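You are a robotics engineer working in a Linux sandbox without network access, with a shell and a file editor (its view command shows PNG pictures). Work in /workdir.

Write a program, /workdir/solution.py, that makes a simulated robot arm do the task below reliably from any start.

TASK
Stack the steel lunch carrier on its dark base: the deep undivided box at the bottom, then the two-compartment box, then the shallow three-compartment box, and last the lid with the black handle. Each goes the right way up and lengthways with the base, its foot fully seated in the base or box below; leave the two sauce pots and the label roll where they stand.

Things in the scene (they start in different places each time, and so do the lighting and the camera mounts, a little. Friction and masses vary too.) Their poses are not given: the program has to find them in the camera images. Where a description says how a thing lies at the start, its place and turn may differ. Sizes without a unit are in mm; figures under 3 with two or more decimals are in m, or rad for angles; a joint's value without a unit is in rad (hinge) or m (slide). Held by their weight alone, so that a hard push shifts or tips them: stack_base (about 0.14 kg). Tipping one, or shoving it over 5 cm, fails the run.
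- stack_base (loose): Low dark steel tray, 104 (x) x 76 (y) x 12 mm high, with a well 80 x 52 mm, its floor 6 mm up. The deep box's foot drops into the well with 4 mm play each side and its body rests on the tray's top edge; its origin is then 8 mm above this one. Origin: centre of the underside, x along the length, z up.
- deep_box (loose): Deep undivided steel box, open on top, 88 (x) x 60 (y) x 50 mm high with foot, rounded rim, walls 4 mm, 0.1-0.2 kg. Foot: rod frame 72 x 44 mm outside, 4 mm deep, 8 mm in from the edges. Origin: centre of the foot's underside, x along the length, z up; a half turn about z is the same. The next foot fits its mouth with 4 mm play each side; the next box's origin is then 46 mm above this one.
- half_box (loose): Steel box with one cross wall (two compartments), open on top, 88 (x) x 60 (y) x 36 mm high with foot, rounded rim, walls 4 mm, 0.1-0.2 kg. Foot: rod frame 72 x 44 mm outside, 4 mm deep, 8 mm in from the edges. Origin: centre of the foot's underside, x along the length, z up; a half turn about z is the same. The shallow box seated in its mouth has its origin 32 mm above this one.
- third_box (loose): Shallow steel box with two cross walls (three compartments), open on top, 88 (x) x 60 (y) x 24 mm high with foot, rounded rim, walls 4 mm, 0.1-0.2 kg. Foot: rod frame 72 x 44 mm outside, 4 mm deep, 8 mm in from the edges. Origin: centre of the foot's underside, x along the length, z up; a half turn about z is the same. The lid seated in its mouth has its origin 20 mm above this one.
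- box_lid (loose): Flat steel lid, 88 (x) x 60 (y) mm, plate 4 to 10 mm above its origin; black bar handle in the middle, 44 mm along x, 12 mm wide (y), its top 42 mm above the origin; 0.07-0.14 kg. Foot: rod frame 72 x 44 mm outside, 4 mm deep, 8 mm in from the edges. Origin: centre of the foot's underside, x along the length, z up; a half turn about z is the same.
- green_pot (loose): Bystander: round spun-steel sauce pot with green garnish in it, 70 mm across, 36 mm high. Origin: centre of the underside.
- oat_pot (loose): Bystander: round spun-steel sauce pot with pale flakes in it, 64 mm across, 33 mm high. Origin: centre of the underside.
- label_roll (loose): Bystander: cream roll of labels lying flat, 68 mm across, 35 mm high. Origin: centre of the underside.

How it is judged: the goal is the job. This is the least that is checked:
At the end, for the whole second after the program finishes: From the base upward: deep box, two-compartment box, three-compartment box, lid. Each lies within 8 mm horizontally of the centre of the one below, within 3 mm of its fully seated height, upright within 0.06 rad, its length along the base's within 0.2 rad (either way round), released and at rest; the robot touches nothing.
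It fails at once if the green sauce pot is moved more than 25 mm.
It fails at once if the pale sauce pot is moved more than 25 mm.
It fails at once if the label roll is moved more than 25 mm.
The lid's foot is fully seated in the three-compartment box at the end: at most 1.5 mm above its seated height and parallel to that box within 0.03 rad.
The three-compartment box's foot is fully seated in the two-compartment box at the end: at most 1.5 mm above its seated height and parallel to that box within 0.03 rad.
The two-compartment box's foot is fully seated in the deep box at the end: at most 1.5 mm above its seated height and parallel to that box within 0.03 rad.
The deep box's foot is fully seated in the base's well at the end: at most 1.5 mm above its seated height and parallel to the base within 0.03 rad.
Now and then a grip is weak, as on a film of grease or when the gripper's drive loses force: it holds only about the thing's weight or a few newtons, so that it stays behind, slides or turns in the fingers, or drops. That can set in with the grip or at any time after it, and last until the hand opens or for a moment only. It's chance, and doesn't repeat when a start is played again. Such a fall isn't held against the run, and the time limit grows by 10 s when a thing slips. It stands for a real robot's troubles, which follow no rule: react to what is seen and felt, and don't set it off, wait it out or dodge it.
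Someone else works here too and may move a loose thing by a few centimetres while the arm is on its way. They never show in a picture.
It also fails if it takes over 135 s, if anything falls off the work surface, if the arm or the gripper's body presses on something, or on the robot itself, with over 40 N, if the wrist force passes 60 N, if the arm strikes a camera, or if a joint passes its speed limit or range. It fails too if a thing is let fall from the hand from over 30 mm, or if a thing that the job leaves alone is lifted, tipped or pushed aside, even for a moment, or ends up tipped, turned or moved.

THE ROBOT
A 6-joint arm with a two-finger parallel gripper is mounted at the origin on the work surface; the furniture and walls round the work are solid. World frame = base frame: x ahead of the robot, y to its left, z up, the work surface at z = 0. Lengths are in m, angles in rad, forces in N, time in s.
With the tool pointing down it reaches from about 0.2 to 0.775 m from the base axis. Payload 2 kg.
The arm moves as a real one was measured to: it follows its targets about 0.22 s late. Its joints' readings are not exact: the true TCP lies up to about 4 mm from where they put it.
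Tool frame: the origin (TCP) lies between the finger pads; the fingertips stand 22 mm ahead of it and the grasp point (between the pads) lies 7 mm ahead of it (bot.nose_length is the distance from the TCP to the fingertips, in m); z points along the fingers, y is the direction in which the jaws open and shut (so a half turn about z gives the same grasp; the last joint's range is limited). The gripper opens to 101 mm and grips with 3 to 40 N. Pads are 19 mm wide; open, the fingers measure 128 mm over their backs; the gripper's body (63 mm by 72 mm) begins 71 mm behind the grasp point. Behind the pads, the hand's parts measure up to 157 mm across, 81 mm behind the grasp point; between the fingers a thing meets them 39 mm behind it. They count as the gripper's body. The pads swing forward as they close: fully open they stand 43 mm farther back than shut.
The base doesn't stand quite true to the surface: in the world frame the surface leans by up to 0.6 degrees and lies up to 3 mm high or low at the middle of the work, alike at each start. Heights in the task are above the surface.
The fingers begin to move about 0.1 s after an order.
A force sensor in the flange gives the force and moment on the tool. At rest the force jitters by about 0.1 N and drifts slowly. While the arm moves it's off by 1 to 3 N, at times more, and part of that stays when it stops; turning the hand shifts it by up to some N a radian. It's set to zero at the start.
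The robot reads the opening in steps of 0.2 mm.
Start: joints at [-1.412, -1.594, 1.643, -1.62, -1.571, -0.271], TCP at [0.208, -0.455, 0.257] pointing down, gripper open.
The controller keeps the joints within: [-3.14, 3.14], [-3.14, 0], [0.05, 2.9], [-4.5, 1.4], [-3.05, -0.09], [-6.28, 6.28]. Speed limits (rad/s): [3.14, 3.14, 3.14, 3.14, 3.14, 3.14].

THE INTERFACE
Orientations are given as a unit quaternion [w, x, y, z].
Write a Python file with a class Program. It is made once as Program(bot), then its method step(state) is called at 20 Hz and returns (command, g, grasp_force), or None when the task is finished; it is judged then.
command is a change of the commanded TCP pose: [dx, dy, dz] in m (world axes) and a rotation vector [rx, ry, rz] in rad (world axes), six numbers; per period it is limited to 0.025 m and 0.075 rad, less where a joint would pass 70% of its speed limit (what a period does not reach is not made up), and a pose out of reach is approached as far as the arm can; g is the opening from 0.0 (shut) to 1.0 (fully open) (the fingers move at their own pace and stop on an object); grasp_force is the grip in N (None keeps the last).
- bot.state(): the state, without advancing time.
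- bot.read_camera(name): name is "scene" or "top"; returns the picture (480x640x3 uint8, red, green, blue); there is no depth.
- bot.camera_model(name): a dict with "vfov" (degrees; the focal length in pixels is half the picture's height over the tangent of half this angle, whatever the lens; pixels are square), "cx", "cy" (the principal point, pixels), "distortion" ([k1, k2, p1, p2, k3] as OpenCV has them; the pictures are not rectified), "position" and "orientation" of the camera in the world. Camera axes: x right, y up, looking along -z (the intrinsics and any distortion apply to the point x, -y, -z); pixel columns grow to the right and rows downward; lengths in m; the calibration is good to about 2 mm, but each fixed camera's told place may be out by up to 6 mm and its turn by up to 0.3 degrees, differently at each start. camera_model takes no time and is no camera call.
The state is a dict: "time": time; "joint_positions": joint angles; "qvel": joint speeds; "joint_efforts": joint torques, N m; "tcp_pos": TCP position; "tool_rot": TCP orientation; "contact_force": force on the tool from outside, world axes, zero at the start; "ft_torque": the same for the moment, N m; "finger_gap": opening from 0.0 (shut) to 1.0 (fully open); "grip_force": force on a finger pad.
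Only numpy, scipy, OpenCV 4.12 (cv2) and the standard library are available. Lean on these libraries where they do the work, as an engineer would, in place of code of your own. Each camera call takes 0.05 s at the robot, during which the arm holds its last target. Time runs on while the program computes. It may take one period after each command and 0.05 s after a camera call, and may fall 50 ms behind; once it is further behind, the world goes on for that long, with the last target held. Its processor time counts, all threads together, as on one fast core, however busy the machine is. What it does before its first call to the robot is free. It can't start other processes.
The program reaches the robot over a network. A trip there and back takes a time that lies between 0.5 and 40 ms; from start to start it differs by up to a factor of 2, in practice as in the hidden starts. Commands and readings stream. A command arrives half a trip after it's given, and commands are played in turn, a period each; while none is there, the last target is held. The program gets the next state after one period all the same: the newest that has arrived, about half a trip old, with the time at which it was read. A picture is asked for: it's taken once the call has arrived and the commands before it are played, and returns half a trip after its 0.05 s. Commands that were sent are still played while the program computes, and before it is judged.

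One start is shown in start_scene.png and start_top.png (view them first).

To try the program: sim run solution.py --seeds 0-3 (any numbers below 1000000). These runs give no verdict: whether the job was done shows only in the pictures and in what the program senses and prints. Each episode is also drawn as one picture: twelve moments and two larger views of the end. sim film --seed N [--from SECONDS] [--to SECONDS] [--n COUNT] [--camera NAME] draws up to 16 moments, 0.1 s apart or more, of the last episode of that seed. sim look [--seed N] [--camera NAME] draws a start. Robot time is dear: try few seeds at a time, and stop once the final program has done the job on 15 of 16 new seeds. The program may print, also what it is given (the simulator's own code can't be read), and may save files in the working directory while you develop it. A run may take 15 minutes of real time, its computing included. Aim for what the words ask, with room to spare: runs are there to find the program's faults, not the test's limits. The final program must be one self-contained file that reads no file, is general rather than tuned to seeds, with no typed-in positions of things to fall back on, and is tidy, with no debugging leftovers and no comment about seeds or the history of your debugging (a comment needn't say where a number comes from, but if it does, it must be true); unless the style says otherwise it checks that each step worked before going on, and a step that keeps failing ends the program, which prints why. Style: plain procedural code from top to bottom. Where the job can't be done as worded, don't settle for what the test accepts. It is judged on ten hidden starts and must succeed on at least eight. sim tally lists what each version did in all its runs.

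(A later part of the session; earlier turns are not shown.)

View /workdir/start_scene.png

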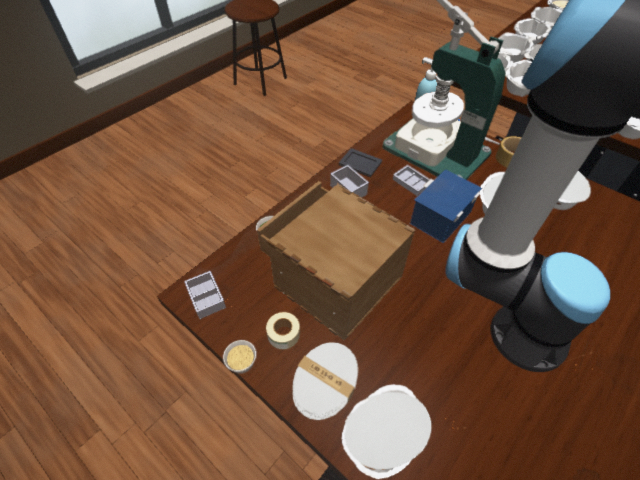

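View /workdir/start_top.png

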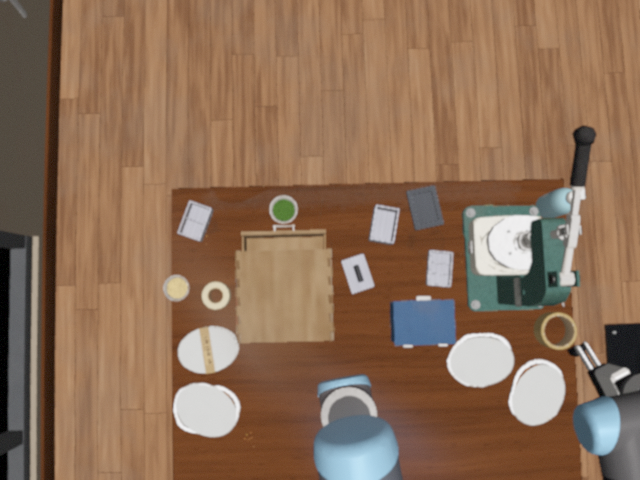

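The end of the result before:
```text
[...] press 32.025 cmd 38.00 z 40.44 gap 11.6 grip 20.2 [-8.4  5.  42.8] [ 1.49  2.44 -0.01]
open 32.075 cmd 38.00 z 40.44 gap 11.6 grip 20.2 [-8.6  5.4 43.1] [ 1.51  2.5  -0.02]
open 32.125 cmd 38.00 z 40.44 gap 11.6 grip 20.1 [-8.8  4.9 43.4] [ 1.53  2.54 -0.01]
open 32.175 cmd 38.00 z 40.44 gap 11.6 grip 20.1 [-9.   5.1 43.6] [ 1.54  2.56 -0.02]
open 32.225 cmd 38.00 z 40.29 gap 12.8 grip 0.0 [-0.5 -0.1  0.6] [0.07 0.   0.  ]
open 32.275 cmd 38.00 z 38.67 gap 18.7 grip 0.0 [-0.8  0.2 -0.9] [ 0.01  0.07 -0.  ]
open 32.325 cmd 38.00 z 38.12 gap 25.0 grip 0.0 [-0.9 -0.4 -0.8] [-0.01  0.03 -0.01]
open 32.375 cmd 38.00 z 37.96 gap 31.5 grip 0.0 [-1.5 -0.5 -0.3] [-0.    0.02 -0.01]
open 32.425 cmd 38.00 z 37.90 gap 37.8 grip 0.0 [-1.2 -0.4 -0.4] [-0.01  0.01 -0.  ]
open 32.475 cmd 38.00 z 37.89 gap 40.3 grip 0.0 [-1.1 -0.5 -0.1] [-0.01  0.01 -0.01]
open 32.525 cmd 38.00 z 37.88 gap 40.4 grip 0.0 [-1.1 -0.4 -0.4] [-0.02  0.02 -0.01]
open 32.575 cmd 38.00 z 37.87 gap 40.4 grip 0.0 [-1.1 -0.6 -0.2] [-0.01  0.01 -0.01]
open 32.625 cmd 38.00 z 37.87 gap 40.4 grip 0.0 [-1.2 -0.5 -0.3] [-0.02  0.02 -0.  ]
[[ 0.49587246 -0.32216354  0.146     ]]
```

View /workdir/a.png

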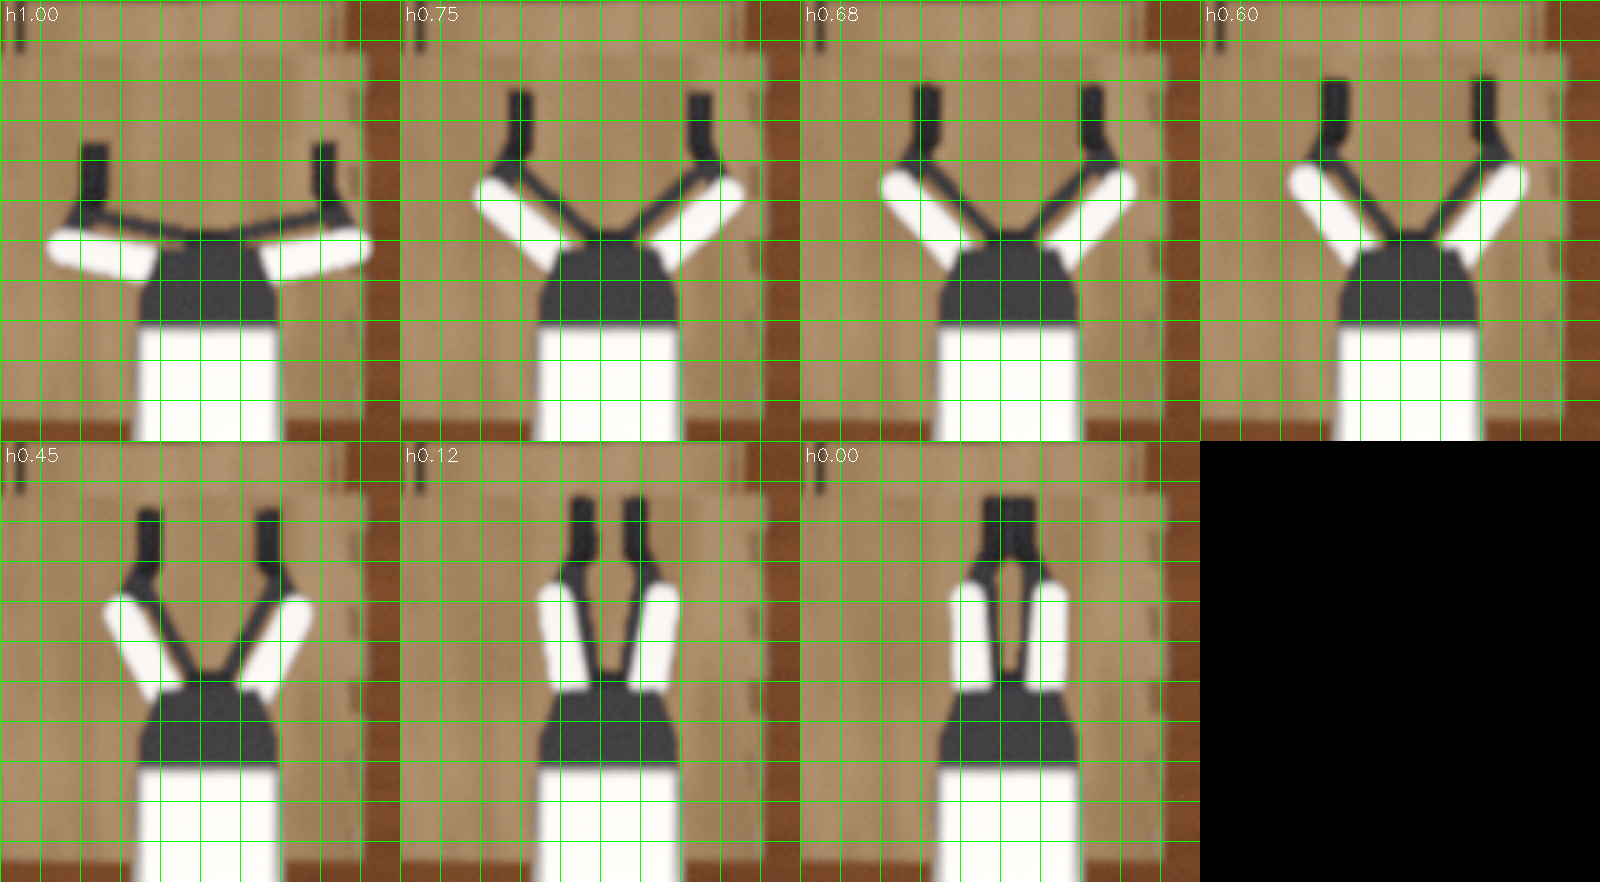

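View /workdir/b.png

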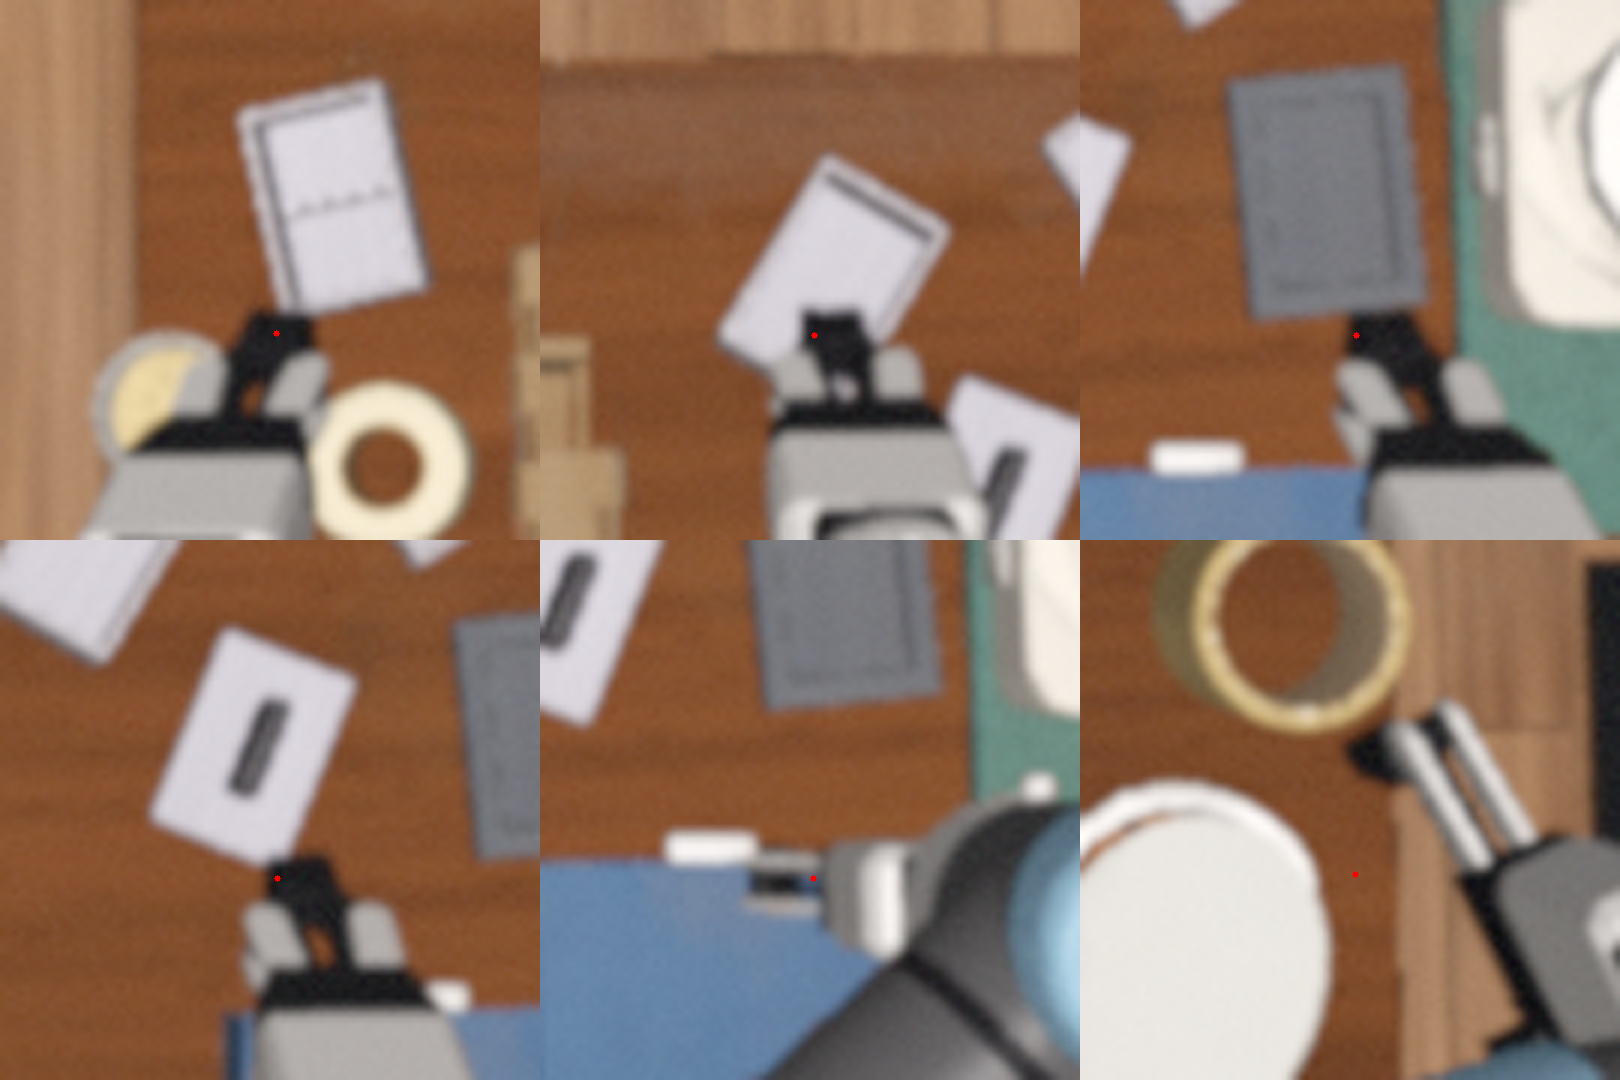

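```bash
cd /workdir; cat > vis.py <<'E'
import cv2
import numpy as np
from scipy.optimize import least_squares, linear_sum_assignment
from scipy.spatial.transform import Rotation
from scipy.special import ndtr

cv2.setNumThreads(1)

# ---------------------------------------------------------------- the parts (m)

ORDER = ["base", "deep box", "two-compartment box", "three-compartment box", "lid"]
BASE, DEEP, HALF, THIRD, LID = ORDER
BOXES = [DEEP, HALF, THIRD]
HALF_SIZE = {BASE: (0.052, 0.038), **{kind: (0.044, 0.030) for kind in ORDER[1:]}}
BODY_TOP = {BASE: 0.012, DEEP: 0.050, HALF: 0.036, THIRD: 0.024, LID: 0.010}
CROSS_WALLS = {BASE: [], DEEP: [], HALF: [0.0], THIRD: [-0.0133, 0.0133]}
MOUTH = (0.040, 0.026)
FOOT = (0.036, 0.022)
FOOT_DEPTH = 0.004
HANDLE = (0.022, 0.006)
HANDLE_TOP = 0.042

# ---------------------------------------------------------------- the top camera

BLUR = 0.0024
WALL_SHADE = 0.42
HANDLE_SHADE = 0.2
FLOOR_Z = 0.008
CW = 0.0015
CWD = 0.005
SEARCH_X = (0.22, 0.72)
SEARCH_Y = (-0.36, 0.50)
SEARCH_STEP = 0.004


def camera_from(model):
    """The camera in OpenCV's convention, with the viewing ray of every pixel."""
    focal = 240 / np.tan(np.radians(model["vfov"]) / 2)
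    matrix = np.array([[focal, 0, model["cx"]], [0, focal, model["cy"]], [0, 0, 1]])
    distortion = np.array(model["distortion"], float)
    to_world = Rotation.from_quat(model["orientation"], scalar_first=True) * Rotation.from_euler("x", np.pi)
    position = np.array(model["position"], float)
    pixels = np.mgrid[:640, :480].T.reshape(-1, 1, 2).astype(float)
    rays = to_world.apply(np.c_[cv2.undistortPoints(pixels, matrix, distortion)[:, 0], np.ones(len(pixels))])
    slope = (rays[:, :2] / rays[:, 2:]).reshape(480, 640, 2)
    camera = {"matrix": matrix, "distortion": distortion, "position": position,
              "rvec": to_world.inv().as_rotvec(), "tvec": -to_world.inv().apply(position),
              "slope": slope, "ground": position[:2] - slope * position[2]}
    camera["grid"] = np.stack(np.meshgrid(np.arange(*SEARCH_X, SEARCH_STEP), np.arange(*SEARCH_Y, SEARCH_STEP),
                                          [0.0], indexing="ij"), -1)[:, :, 0]
    camera["grid_pixels"] = project(camera, camera["grid"]).astype(np.float32)
    return camera


def project(camera, points):
    points = np.asarray(points, float)
    pixels = cv2.projectPoints(points.reshape(-1, 3), camera["rvec"], camera["tvec"],
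                               camera["matrix"], camera["distortion"])[0]
    return pixels.reshape(points.shape[:-1] + (2,))


def at_height(camera, ground_xy, z):
    """Where the line of sight to a point on the table passes height z."""
    return ground_xy + (camera["position"][:2] - ground_xy) * z / camera["position"][2]


def turn(angle):
    return np.array([[np.cos(angle), -np.sin(angle)], [np.sin(angle), np.cos(angle)]])


def corners(pose, half):
    return pose[:2] + (np.array([[1, 1], [1, -1], [-1, -1], [-1, 1]]) * half) @ turn(pose[3]).T


def greyness(camera, picture):
    """Map of the table: 1 where it's grey or white, 0 where it's wood or paint."""
    flat = cv2.remap(picture, camera["grid_pixels"], None, cv2.INTER_LINEAR)
    saturation = cv2.cvtColor(flat, cv2.COLOR_RGB2HSV)[..., 1]
    return np.clip((0.34 - saturation) / 0.12, 0, 1)


def search_kernels():
    """Zero-mean templates of a grey oblong with a bare margin, for each yaw."""
    cells = np.moveaxis(np.mgrid[-19:20, -19:20], 0, -1) * SEARCH_STEP
    kernels = []
    for yaw in np.arange(-np.pi / 2, np.pi / 2, np.pi / 16):
        outside = (np.abs(cells @ turn(yaw)) - HALF_SIZE[DEEP]).max(-1)
        core, margin = outside < 0, (outside > 0.010) & (outside < 0.020)
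        kernels.append((yaw, (core / core.sum() - margin / margin.sum()).astype(np.float32)))
    return kernels


KERNELS = search_kernels()


def candidates(camera, picture):
    """Rough (ground position, yaw) of everything that looks like a part, best first."""
    grey = greyness(camera, picture)
    scores = np.array([cv2.filter2D(grey, -1, kernel) for _, kernel in KERNELS])
    best, found = scores.max(0), []
    while best.max() > 0.5:
        cell = np.unravel_index(best.argmax(), best.shape)
        cv2.circle(best, (int(cell[1]), int(cell[0])), int(0.05 / SEARCH_STEP), 0, -1)
        centre = camera["grid"][cell][:2]
        near = grey * (np.linalg.norm(camera["grid"][..., :2] - centre, axis=-1) < 0.055)
        found.append((centre, KERNELS[scores[:, cell[0], cell[1]].argmax()][0]))
    return found


def band(u, low, high):
    """Blurred indicator of low < u < high."""
    return np.maximum(ndtr((u - low) / BLUR) - ndtr((u - high) / BLUR), 0)


def draw_part(kind, pose, ground, slope):
    """Blurred coverage and brightness of a part at the given viewing rays."""
    origin = (ground + slope * pose[2] - pose[:2]) @ turn(pose[3])
    lean = slope.mean(0) @ turn(pose[3])
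    local_slope = slope @ turn(pose[3])

    def section(half, z0, z1, solid, centre=0.0):
        """Rays that meet the oblong at some height (solid) or at every height from z0 to z1."""
        mid = origin + local_slope * (z0 + z1) / 2 - (centre, 0)
        reach = half + np.abs(lean) * (z1 - z0) / 2 * (1 if solid else -1)
        cover = band(mid, -reach, reach).prod(1)
        if solid:
            side = np.array([-lean[1], lean[0]]) / (np.hypot(*lean) + 1e-9)
            width = np.abs(side) @ half + BLUR
            cover = np.minimum(cover, band(mid @ side, -width, width))
        return cover

    half, top = HALF_SIZE[kind], BODY_TOP[kind]
    cover = section(half, 0 if kind == BASE else FOOT_DEPTH, top, True)
    level = section(half, top, top, False)
    if kind == LID:
        handle = section(HANDLE, top, HANDLE_TOP, True)
        return cover, (WALL_SHADE * cover + (1 - WALL_SHADE) * level) * (1 - (1 - HANDLE_SHADE) * handle)
    floor = 0.006 if kind == BASE else FLOOR_Z
    level = level - section(MOUTH, top, top, False) + section(MOUTH, floor, top, False)
    for x in CROSS_WALLS[kind]:
        wall = (CW, MOUTH[1])
        level = level - section(wall, floor, top - CWD, True, x) + section(wall, top - CWD, top - CWD, False, x)
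    return cover, WALL_SHADE * cover + (1 - WALL_SHADE) * level


def patch_around(camera, picture, outlines, margin):
    """Rays, colours and guessed background of the pixels in and just round some convex outlines."""
    outlines = [project(camera, points) for points in outlines]
    every = np.vstack(outlines)
    low = np.maximum(every.min(0) - margin - 4, 0).astype(int)
    high = (every.max(0) + margin + 5).astype(int)
    window = np.s_[low[1]:high[1], low[0]:high[0]]
    patch = picture[window]
    outside = np.ones(patch.shape[:2], np.uint8)
    for outline in outlines:
        cv2.fillConvexPoly(outside, cv2.convexHull(np.round(outline - low).astype(np.int32)), 0)
    distance = cv2.distanceTransform(outside, cv2.DIST_L2, 3)
    inside = distance <= margin
    background = cv2.inpaint(np.round(patch * 255).astype(np.uint8), inside.astype(np.uint8), 2, cv2.INPAINT_NS) / 255
    return camera["ground"][window][inside], camera["slope"][window][inside], patch[inside], background[inside]


def shifted(pose, pivot, change):
    """A pose after a turn by change[2] about pivot and a shift by change[:2]."""
    xy = pivot + turn(change[2]) @ (pose[:2] - pivot) + change[:2]
    return np.array([*xy, pose[2], pose[3] + change[2]])


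def fit_parts(camera, picture, groups, rounds=(5, 2.5)):
    """Fit rigid groups of parts ({kind: [x, y, z, yaw]}, lowest first) to the picture.

    Returns the fitted poses and the remaining error as a share of the parts' brightness."""
    for margin in rounds:
        outlines = [[[*xy, pose[2] + z] for xy in corners(pose, HALF_SIZE[kind]) for z in (0, BODY_TOP[kind])]
                    for group in groups for kind, pose in group.items()]
        ground, slope, colours, background = patch_around(camera, picture, outlines, margin)

        def moved(changes):
            return [{kind: shifted(pose, next(iter(group.values()))[:2], change) for kind, pose in group.items()}
                    for group, change in zip(groups, changes.reshape(-1, 3) * (0.001, 0.001, 0.025))]

        def misfit(changes):
            bare, shades = np.ones(len(ground)), np.zeros((len(ground), 2))
            for group in moved(changes):
                for kind, pose in group.items():
                    cover, brightness = draw_part(kind, pose, ground, slope)
                    bare *= 1 - cover
                    shades *= 1 - cover[:, None]
                    shades[:, int(kind != BASE)] += brightness
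            own = colours - bare[:, None] * background
            tints = np.linalg.solve(shades.T @ shades + 1e-6 * np.eye(2), shades.T @ own)
            misfit.tints = tints
            return (own - shades @ tints).ravel()

        result = least_squares(misfit, np.zeros(3 * len(groups)), loss="soft_l1", f_scale=0.06,
                               x_scale=5.0, ftol=3e-3, max_nfev=12)
        groups = moved(result.x)
    return {kind: pose for group in groups for kind, pose in group.items()}, np.sqrt(np.mean(result.fun ** 2)), misfit.tints
E
cat > tv.py <<'E'
from vis import *
import pickle,time,sys
out=[];res={}
for s in range(1,25):
    d=pickle.load(open(f'data/s{s}.pkl','rb')); c=camera_from(d['models']['top']); pic=(np.mean(d['top'][:2],0)/255).astype(np.float32)
    t=time.process_time(); C=candidates(c,pic); t1=time.process_time()-t
    E=np.zeros((len(C),5)); P={}
    for i,(xy,yaw) in enumerate(C):
        for j,k in enumerate(ORDER):
            p,e,ti=fit_parts(c,pic,[{k:np.array([*at_height(c,xy,BODY_TOP[k]/2),0,yaw])}]); E[i,j]=e; P[i,j]=p[k],ti.max(0)
    r,cc=linear_sum_assignment(E**2)
    print('seed',s,len(C),'%.3f %.2f'%(t1,time.process_time()-t), 'others',np.delete(E,r,0).min(1).round(3))
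    res[s]={}
    for i,j in sorted(zip(r,cc),key=lambda a:a[1]): print('  ',ORDER[j][:5],P[i,j][0].round(3),(E[i]*1000).round(),P[i,j][1].round(2),'' if E[i].argmin()==j else '<<<'); res[s][ORDER[j]]=P[i,j][0]
pickle.dump(res,open('data/res.pkl','wb'))
E
OMP_NUM_THREADS=1 OPENBLAS_NUM_THREADS=1 python3 tv.py
```

```text
seed 1 11 0.036 4.15 others [0.108 0.13  0.089 0.097 0.135 0.171]
   base [ 0.57  -0.023  0.     0.455] [ 12.  68.  58.  33. 110.] [0.45 0.49 0.5 ] 
   deep  [ 0.446 -0.234  0.    -0.123] [128.  37.  52.  75. 229.] [0.79 0.81 0.8 ] 
   two-c [0.557 0.381 0.    0.056] [126.  71.  53.  60. 204.] [0.8  0.82 0.8 ] 
   three [ 0.468 -0.112  0.    -0.349] [144.  66.  47.  29. 181.] [0.78 0.8  0.81] 
   lid [ 0.604 -0.178  0.    -0.285] [165. 177. 162. 144.  63.] [0.78 0.81 0.82] 
seed 2 11 0.056 4.07 others [0.121 0.132 0.19  0.176 0.102 0.086]
   base [ 0.435 -0.043  0.    -0.408] [13. 71. 60. 47. 98.] [0.42 0.43 0.47] 
   deep  [ 0.564 -0.164  0.    -0.493] [119.  62.  80.  84. 210.] [0.85 0.85 0.86] 
   two-c [ 0.481 -0.223  0.    -0.565] [124.  84.  68.  74. 206.] [0.85 0.86 0.87] 
   three [0.572 0.383 0.    0.056] [144.  89.  69.  42. 207.] [0.83 0.83 0.84] 
   lid [ 0.573 -0.031  0.    -0.258] [169. 144. 131. 124.  61.] [0.82 0.83 0.85] 
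seed 3 11 0.043 2.36 others [0.117 0.101 0.137 0.089 0.105 0.188]
   base [ 0.481 -0.253  0.     0.084] [ 14.  95.  84.  67. 124.] [0.46 0.46 0.49] 
   deep  [ 0.577 -0.074  0.    -0.558] [139.  37.  62.  70. 195.] [0.87 0.85 0.88] 
   two-c [0.518 0.356 0.    0.214] [142.  62.  45.  57. 218.] [0.87 0.86 0.89] 
   three [ 0.606 -0.196  0.     0.574] [143.  98.  67.  43. 212.] [0.86 0.84 0.87] 
   lid [ 0.475 -0.123  0.    -0.398] [174. 156. 140. 128.  78.] [0.88 0.87 0.9 ] 
seed 4 11 0.031 2.51 others [0.113 0.129 0.096 0.187 0.1   0.103]
   base [ 0.451 -0.095  0.    -0.422] [10. 73. 63. 40. 97.] [0.4  0.42 0.43] 
   deep  [ 0.563 -0.227  0.    -0.406] [117.  47.  72.  82. 218.] [0.78 0.77 0.82] 
   two-c [ 0.434 -0.242  0.     0.049] [136.  72.  52.  56. 206.] [0.77 0.76 0.81] 
   three [ 0.61  -0.028  0.     0.054] [125.  72.  62.  41. 166.] [0.76 0.76 0.8 ] 
   lid [0.569 0.395 0.    0.112] [167. 177. 160. 143.  68.] [0.77 0.77 0.81] 
seed 5 12 0.034 2.98 others [0.117 0.125 0.101 0.173 0.108 0.096 0.187]
   base [ 0.53   0.393  0.    -0.217] [ 13.  84.  76.  58. 101.] [0.38 0.39 0.42] 
   deep  [ 0.439 -0.063  0.    -0.652] [124.  45.  59.  72. 178.] [0.76 0.75 0.8 ] 
   two-c [ 0.593 -0.026  0.    -0.238] [124.  54.  43.  59. 165.] [0.76 0.75 0.81] 
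   three [ 0.539 -0.145  0.     0.302] [135.  80.  59.  47. 182.] [0.75 0.75 0.8 ] 
   lid [ 0.454 -0.245  0.    -0.524] [159. 168. 150. 133.  75.] [0.77 0.77 0.82] 
seed 6 12 0.044 3.12 others [0.11  0.069 0.122 0.085 0.157 0.077 0.088]
   base [ 0.572  0.303  0.    -0.124] [27. 76. 60. 46. 97.] [0.41 0.39 0.41] 
   deep  [ 0.431 -0.027  0.    -0.158] [125.  44.  51.  61. 174.] [0.78 0.77 0.81] 
   two-c [ 0.575 -0.195  0.     0.304] [115.  71.  54.  55. 200.] [0.8  0.79 0.83] 
   three [ 0.45  -0.233  0.     0.341] [123.  93.  69.  49. 191.] [0.79 0.78 0.82] 
   lid [ 0.605 -0.021  0.     0.045] [158. 136. 125. 113.  64.] [0.8  0.79 0.82] 
seed 7 11 0.030 3.13 others [0.115 0.131 0.099 0.19  0.088 0.133]
   base [ 0.59  -0.107  0.    -0.272] [11. 73. 65. 38. 98.] [0.39 0.4  0.43] 
   deep  [ 0.453 -0.171  0.     0.383] [121.  45.  59.  79. 210.] [0.77 0.78 0.78] 
   two-c [ 0.588 -0.238  0.    -0.379] [117.  69.  49.  66. 198.] [0.77 0.78 0.78] 
   three [ 0.557  0.327  0.    -0.011] [135.  75.  59.  43. 178.] [0.75 0.77 0.77] 
   lid [ 0.475 -0.037  0.     0.731] [151. 125. 115. 111.  64.] [0.75 0.76 0.77] 
seed 8 11 0.030 2.69 others [0.112 0.113 0.12  0.104 0.18  0.075]
   base [0.568 0.36  0.    0.287] [10. 77. 68. 47. 94.] [0.39 0.4  0.44] 
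   deep  [ 0.6   -0.088  0.    -0.41 ] [134.  51.  77.  82. 202.] [0.83 0.85 0.89] 
   two-c [ 0.589 -0.229  0.    -0.423] [129.  82.  64.  80. 215.] [0.85 0.87 0.91] 
   three [ 0.439 -0.2    0.    -0.205] [154.  97.  75.  59. 211.] [0.83 0.85 0.89] 
   lid [ 0.467 -0.045  0.     0.137] [175. 144. 134. 129.  71.] [0.82 0.85 0.9 ] 
seed 9 12 0.033 3.08 others [0.119 0.131 0.1   0.181 0.147 0.139 0.087]
   base [ 0.602 -0.011  0.     0.28 ] [11. 69. 58. 42. 88.] [0.38 0.39 0.43] 
   deep  [ 0.495 -0.1    0.     0.582] [127.  55.  67.  85. 208.] [0.79 0.81 0.84] 
   two-c [ 0.468 -0.222  0.    -0.341] [126.  74.  61.  69. 208.] [0.8  0.82 0.85] 
   three [ 0.604 -0.189  0.     0.272] [134.  95.  75.  53. 199.] [0.79 0.81 0.84] 
   lid [0.594 0.377 0.    0.233] [166. 175. 159. 141.  75.] [0.79 0.82 0.84] 
seed 10 10 0.040 2.13 others [0.108 0.123 0.08  0.163 0.106]
   base [ 0.448 -0.165  0.    -0.352] [ 11. 103.  89.  70. 125.] [0.49 0.51 0.53] 
   deep  [ 0.575 -0.236  0.     0.329] [125.  44.  54.  79. 237.] [0.83 0.84 0.89] 
   two-c [ 0.594 -0.031  0.    -0.157] [131.  53.  40.  50. 180.] [0.82 0.83 0.88] 
   three [0.6   0.392 0.    0.415] [133.  96.  86.  50. 193.] [0.83 0.84 0.85] 
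   lid [ 0.429 -0.029  0.     0.539] [163. 130. 121. 118.  60.] [0.81 0.83 0.89] 
seed 11 12 0.031 3.04 others [0.086 0.117 0.128 0.094 0.097 0.171 0.085]
   base [ 0.44  -0.04   0.    -0.472] [12. 64. 53. 39. 99.] [0.43 0.43 0.47] 
   deep  [ 0.356 -0.339  0.    -1.598] [ 81.  81.  80.  78. 118.] [0.43 0.54 0.49] <<<
   two-c [0.585 0.374 0.    0.235] [142.  63.  47.  68. 219.] [0.85 0.86 0.87] 
   three [ 0.598 -0.166  0.     0.491] [146. 102.  72.  51. 205.] [0.84 0.85 0.86] 
   lid [ 0.605 -0.042  0.    -0.051] [184. 170. 154. 144.  64.] [0.85 0.86 0.88] 
seed 12 11 0.035 3.12 others [0.115 0.13  0.102 0.09  0.176 0.099]
   base [ 0.59  -0.08   0.    -0.324] [10. 61. 56. 40. 82.] [0.39 0.4  0.42] 
   deep  [ 0.596 -0.204  0.    -0.256] [125.  49.  75.  87. 226.] [0.82 0.84 0.84] 
   two-c [ 0.445 -0.215  0.     0.112] [134.  71.  57.  65. 212.] [0.81 0.83 0.83] 
   three [ 0.428 -0.049  0.    -0.099] [152.  55.  47.  50. 176.] [0.8  0.82 0.82] <<<
   lid [ 0.56   0.403  0.    -0.211] [181. 189. 176. 159.  75.] [0.82 0.85 0.85] 
seed 13 13 0.034 2.90 others [0.111 0.123 0.165 0.156 0.16  0.065 0.084 0.113]
   base [ 0.575  0.393  0.    -0.24 ] [ 14.  95.  86.  62. 116.] [0.44 0.43 0.46] 
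   deep  [ 0.495 -0.051  0.    -0.724] [130.  50.  63.  72. 183.] [0.81 0.84 0.84] 
   two-c [ 0.614 -0.191  0.     0.429] [122.  78.  57.  57. 216.] [0.83 0.85 0.85] 
   three [ 0.479 -0.186  0.    -0.12 ] [139.  87.  65.  48. 200.] [0.82 0.84 0.84] 
   lid [ 0.622 -0.076  0.    -0.005] [162. 159. 145. 133.  70.] [0.82 0.85 0.86] 
seed 14 11 0.029 2.62 others [0.116 0.13  0.098 0.099 0.133 0.183]
   base [ 0.465 -0.251  0.     0.363] [ 16.  85.  67.  44. 104.] [0.4  0.41 0.43] 
   deep  [0.529 0.401 0.    0.404] [119.  55.  75.  85. 228.] [0.82 0.82 0.84] 
   two-c [ 0.581 -0.039  0.    -0.419] [132.  54.  43.  60. 171.] [0.8  0.8  0.84] 
   three [ 0.569 -0.144  0.     0.013] [141.  81.  64.  41. 195.] [0.8  0.8  0.84] 
   lid [ 0.444 -0.11   0.    -0.466] [169. 151. 139. 130.  63.] [0.8  0.81 0.85] 
seed 15 13 0.031 3.37 others [0.108 0.117 0.167 0.071 0.095 0.099 0.078 0.133]
   base [ 0.583 -0.06   0.    -0.456] [ 9. 56. 55. 36. 81.] [0.4  0.4  0.42] 
   deep  [ 0.592  0.334  0.    -0.06 ] [115.  60.  72.  85. 228.] [0.83 0.83 0.85] 
   two-c [ 0.468 -0.139  0.     0.397] [129.  60.  49.  56. 196.] [0.81 0.82 0.84] 
   three [ 0.545 -0.215  0.     0.448] [133.  95.  67.  47. 201.] [0.8  0.81 0.83] 
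   lid [ 0.428 -0.043  0.     0.759] [153. 118. 107. 104.  76.] [0.81 0.82 0.84] 
seed 16 12 0.030 2.76 others [0.101 0.113 0.129 0.093 0.178 0.078 0.144]
   base [ 0.56  -0.072  0.    -0.153] [10. 68. 54. 41. 89.] [0.39 0.39 0.43] 
   deep  [0.592 0.363 0.    0.59 ] [130.  55.  88.  95. 215.] [0.82 0.85 0.85] 
   two-c [ 0.568 -0.192  0.     0.089] [131.  71.  54.  64. 216.] [0.82 0.85 0.85] 
   three [ 0.434 -0.177  0.     0.825] [142.  82.  70.  54. 192.] [0.81 0.85 0.85] 
   lid [ 0.431 -0.053  0.    -0.036] [171. 140. 130. 126.  65.] [0.8  0.84 0.84] 
seed 17 12 0.030 2.83 others [0.102 0.103 0.085 0.155 0.177 0.075 0.063]
   base [ 0.604 -0.066  0.    -0.136] [17. 66. 58. 40. 84.] [0.39 0.39 0.42] 
   deep  [0.583 0.357 0.    0.134] [117.  39.  57.  70. 207.] [0.75 0.75 0.77] 
   two-c [ 0.451 -0.222  0.     0.128] [117.  64.  41.  42. 197.] [0.74 0.75 0.78] 
   three [ 0.437 -0.062  0.    -0.558] [127.  53.  42.  33. 161.] [0.73 0.74 0.77] 
   lid [ 0.583 -0.194  0.    -0.391] [144. 164. 147. 128.  63.] [0.74 0.75 0.78] 
seed 18 10 0.029 2.38 others [0.115 0.137 0.097 0.089 0.184]
   base [ 0.612 -0.193  0.    -0.416] [ 15.  84.  80.  62. 100.] [0.45 0.46 0.47] 
   deep  [0.586 0.386 0.    0.211] [130.  40.  71.  82. 238.] [0.83 0.86 0.86] 
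   two-c [ 0.435 -0.034  0.     0.397] [149.  40.  38.  47. 179.] [0.81 0.84 0.87] 
   three [ 0.568  0.005  0.    -0.303] [153.  55.  53.  33. 161.] [0.81 0.84 0.86] 
   lid [ 0.462 -0.195  0.     0.378] [178. 181. 165. 151.  67.] [0.82 0.85 0.87] 
seed 19 10 0.029 2.12 others [0.109 0.119 0.159 0.108 0.087]
   base [ 0.563  0.331  0.    -0.436] [ 11.  87.  73.  56. 109.] [0.44 0.44 0.45] 
   deep  [ 0.611 -0.077  0.     0.085] [133.  46.  64.  77. 212.] [0.82 0.83 0.84] 
   two-c [ 0.609 -0.204  0.    -0.096] [134.  72.  56.  67. 213.] [0.83 0.84 0.85] 
   three [ 0.486 -0.188  0.     0.337] [144.  85.  62.  49. 195.] [0.81 0.82 0.84] 
   lid [ 0.468 -0.085  0.     0.339] [170. 146. 137. 130.  61.] [0.81 0.83 0.85] 
seed 20 14 0.031 3.72 others [0.113 0.118 0.07  0.078 0.063 0.167 0.129 0.112 0.083]
   base [ 0.595 -0.111  0.     0.026] [ 12.  80.  75.  45. 109.] [0.45 0.46 0.45] 
   deep  [ 0.587 -0.239  0.     0.684] [106.  55.  59.  65. 225.] [0.84 0.82 0.82] 
   two-c [ 0.452 -0.18   0.    -0.229] [115.  65.  47.  49. 199.] [0.83 0.81 0.82] 
   three [ 0.436 -0.047  0.     0.411] [150.  52.  44.  46. 182.] [0.84 0.84 0.85] <<<
   lid [ 0.554  0.331  0.    -0.432] [182. 180. 166. 158.  67.] [0.85 0.85 0.86] 
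seed 21 11 0.028 2.46 others [0.107 0.116 0.152 0.097 0.085 0.16 ]
   base [ 0.476 -0.229  0.    -0.411] [ 12.  91.  81.  61. 107.] [0.41 0.41 0.44] 
   deep  [ 0.607 -0.175  0.    -0.514] [116.  39.  69.  76. 191.] [0.74 0.74 0.76] 
   two-c [ 0.595 -0.04   0.     0.176] [113.  50.  41.  51. 166.] [0.74 0.74 0.76] 
   three [ 0.475 -0.103  0.     0.181] [126.  61.  47.  44. 166.] [0.72 0.73 0.75] 
   lid [ 0.588  0.322  0.    -0.061] [140. 149. 133. 120.  66.] [0.73 0.73 0.75] 
seed 22 12 0.029 2.88 others [0.112 0.112 0.127 0.1   0.175 0.071 0.113]
   base [ 0.566 -0.085  0.     0.15 ] [15. 78. 57. 32. 98.] [0.41 0.43 0.47] 
   deep  [ 0.603 -0.235  0.     0.521] [119.  65.  74.  84. 232.] [0.81 0.84 0.86] 
   two-c [ 0.592  0.337  0.    -0.417] [133.  69.  57.  65. 211.] [0.8  0.83 0.86] 
   three [ 0.459 -0.214  0.     0.419] [142.  94.  76.  64. 202.] [0.81 0.83 0.86] 
   lid [ 0.426 -0.037  0.     0.41 ] [166. 127. 119. 119.  75.] [0.81 0.83 0.87] 
seed 23 11 0.028 2.74 others [0.113 0.13  0.09  0.064 0.098 0.135]
   base [ 0.465 -0.231  0.    -0.39 ] [ 21. 105.  91.  62. 119.] [0.47 0.46 0.47] 
   deep  [ 0.479 -0.105  0.    -0.584] [124.  79.  85.  88. 204.] [0.89 0.88 0.88] 
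   two-c [ 0.562  0.294  0.    -0.084] [136.  61.  47.  56. 204.] [0.87 0.85 0.85] 
   three [ 0.605 -0.176  0.    -0.056] [142. 111.  97.  70. 207.] [0.89 0.86 0.86] 
   lid [ 0.596 -0.067  0.     0.406] [175. 176. 159. 149.  68.] [0.87 0.85 0.85] 
seed 24 11 0.030 2.59 others [0.103 0.116 0.097 0.193 0.071 0.098]
   base [ 0.597 -0.185  0.     0.012] [ 16.  84.  69.  50. 103.] [0.39 0.39 0.42] 
   deep  [ 0.449 -0.056  0.    -0.496] [128.  48.  57.  69. 185.] [0.8  0.8  0.82] 
   two-c [ 0.606 -0.067  0.    -0.041] [140.  65.  50.  63. 194.] [0.82 0.83 0.84] 
   three [0.605 0.337 0.    0.176] [148.  91.  79.  54. 193.] [0.82 0.83 0.85] 
   lid [ 0.454 -0.222  0.    -0.501] [159. 177. 160. 142.  76.] [0.81 0.82 0.84]
```

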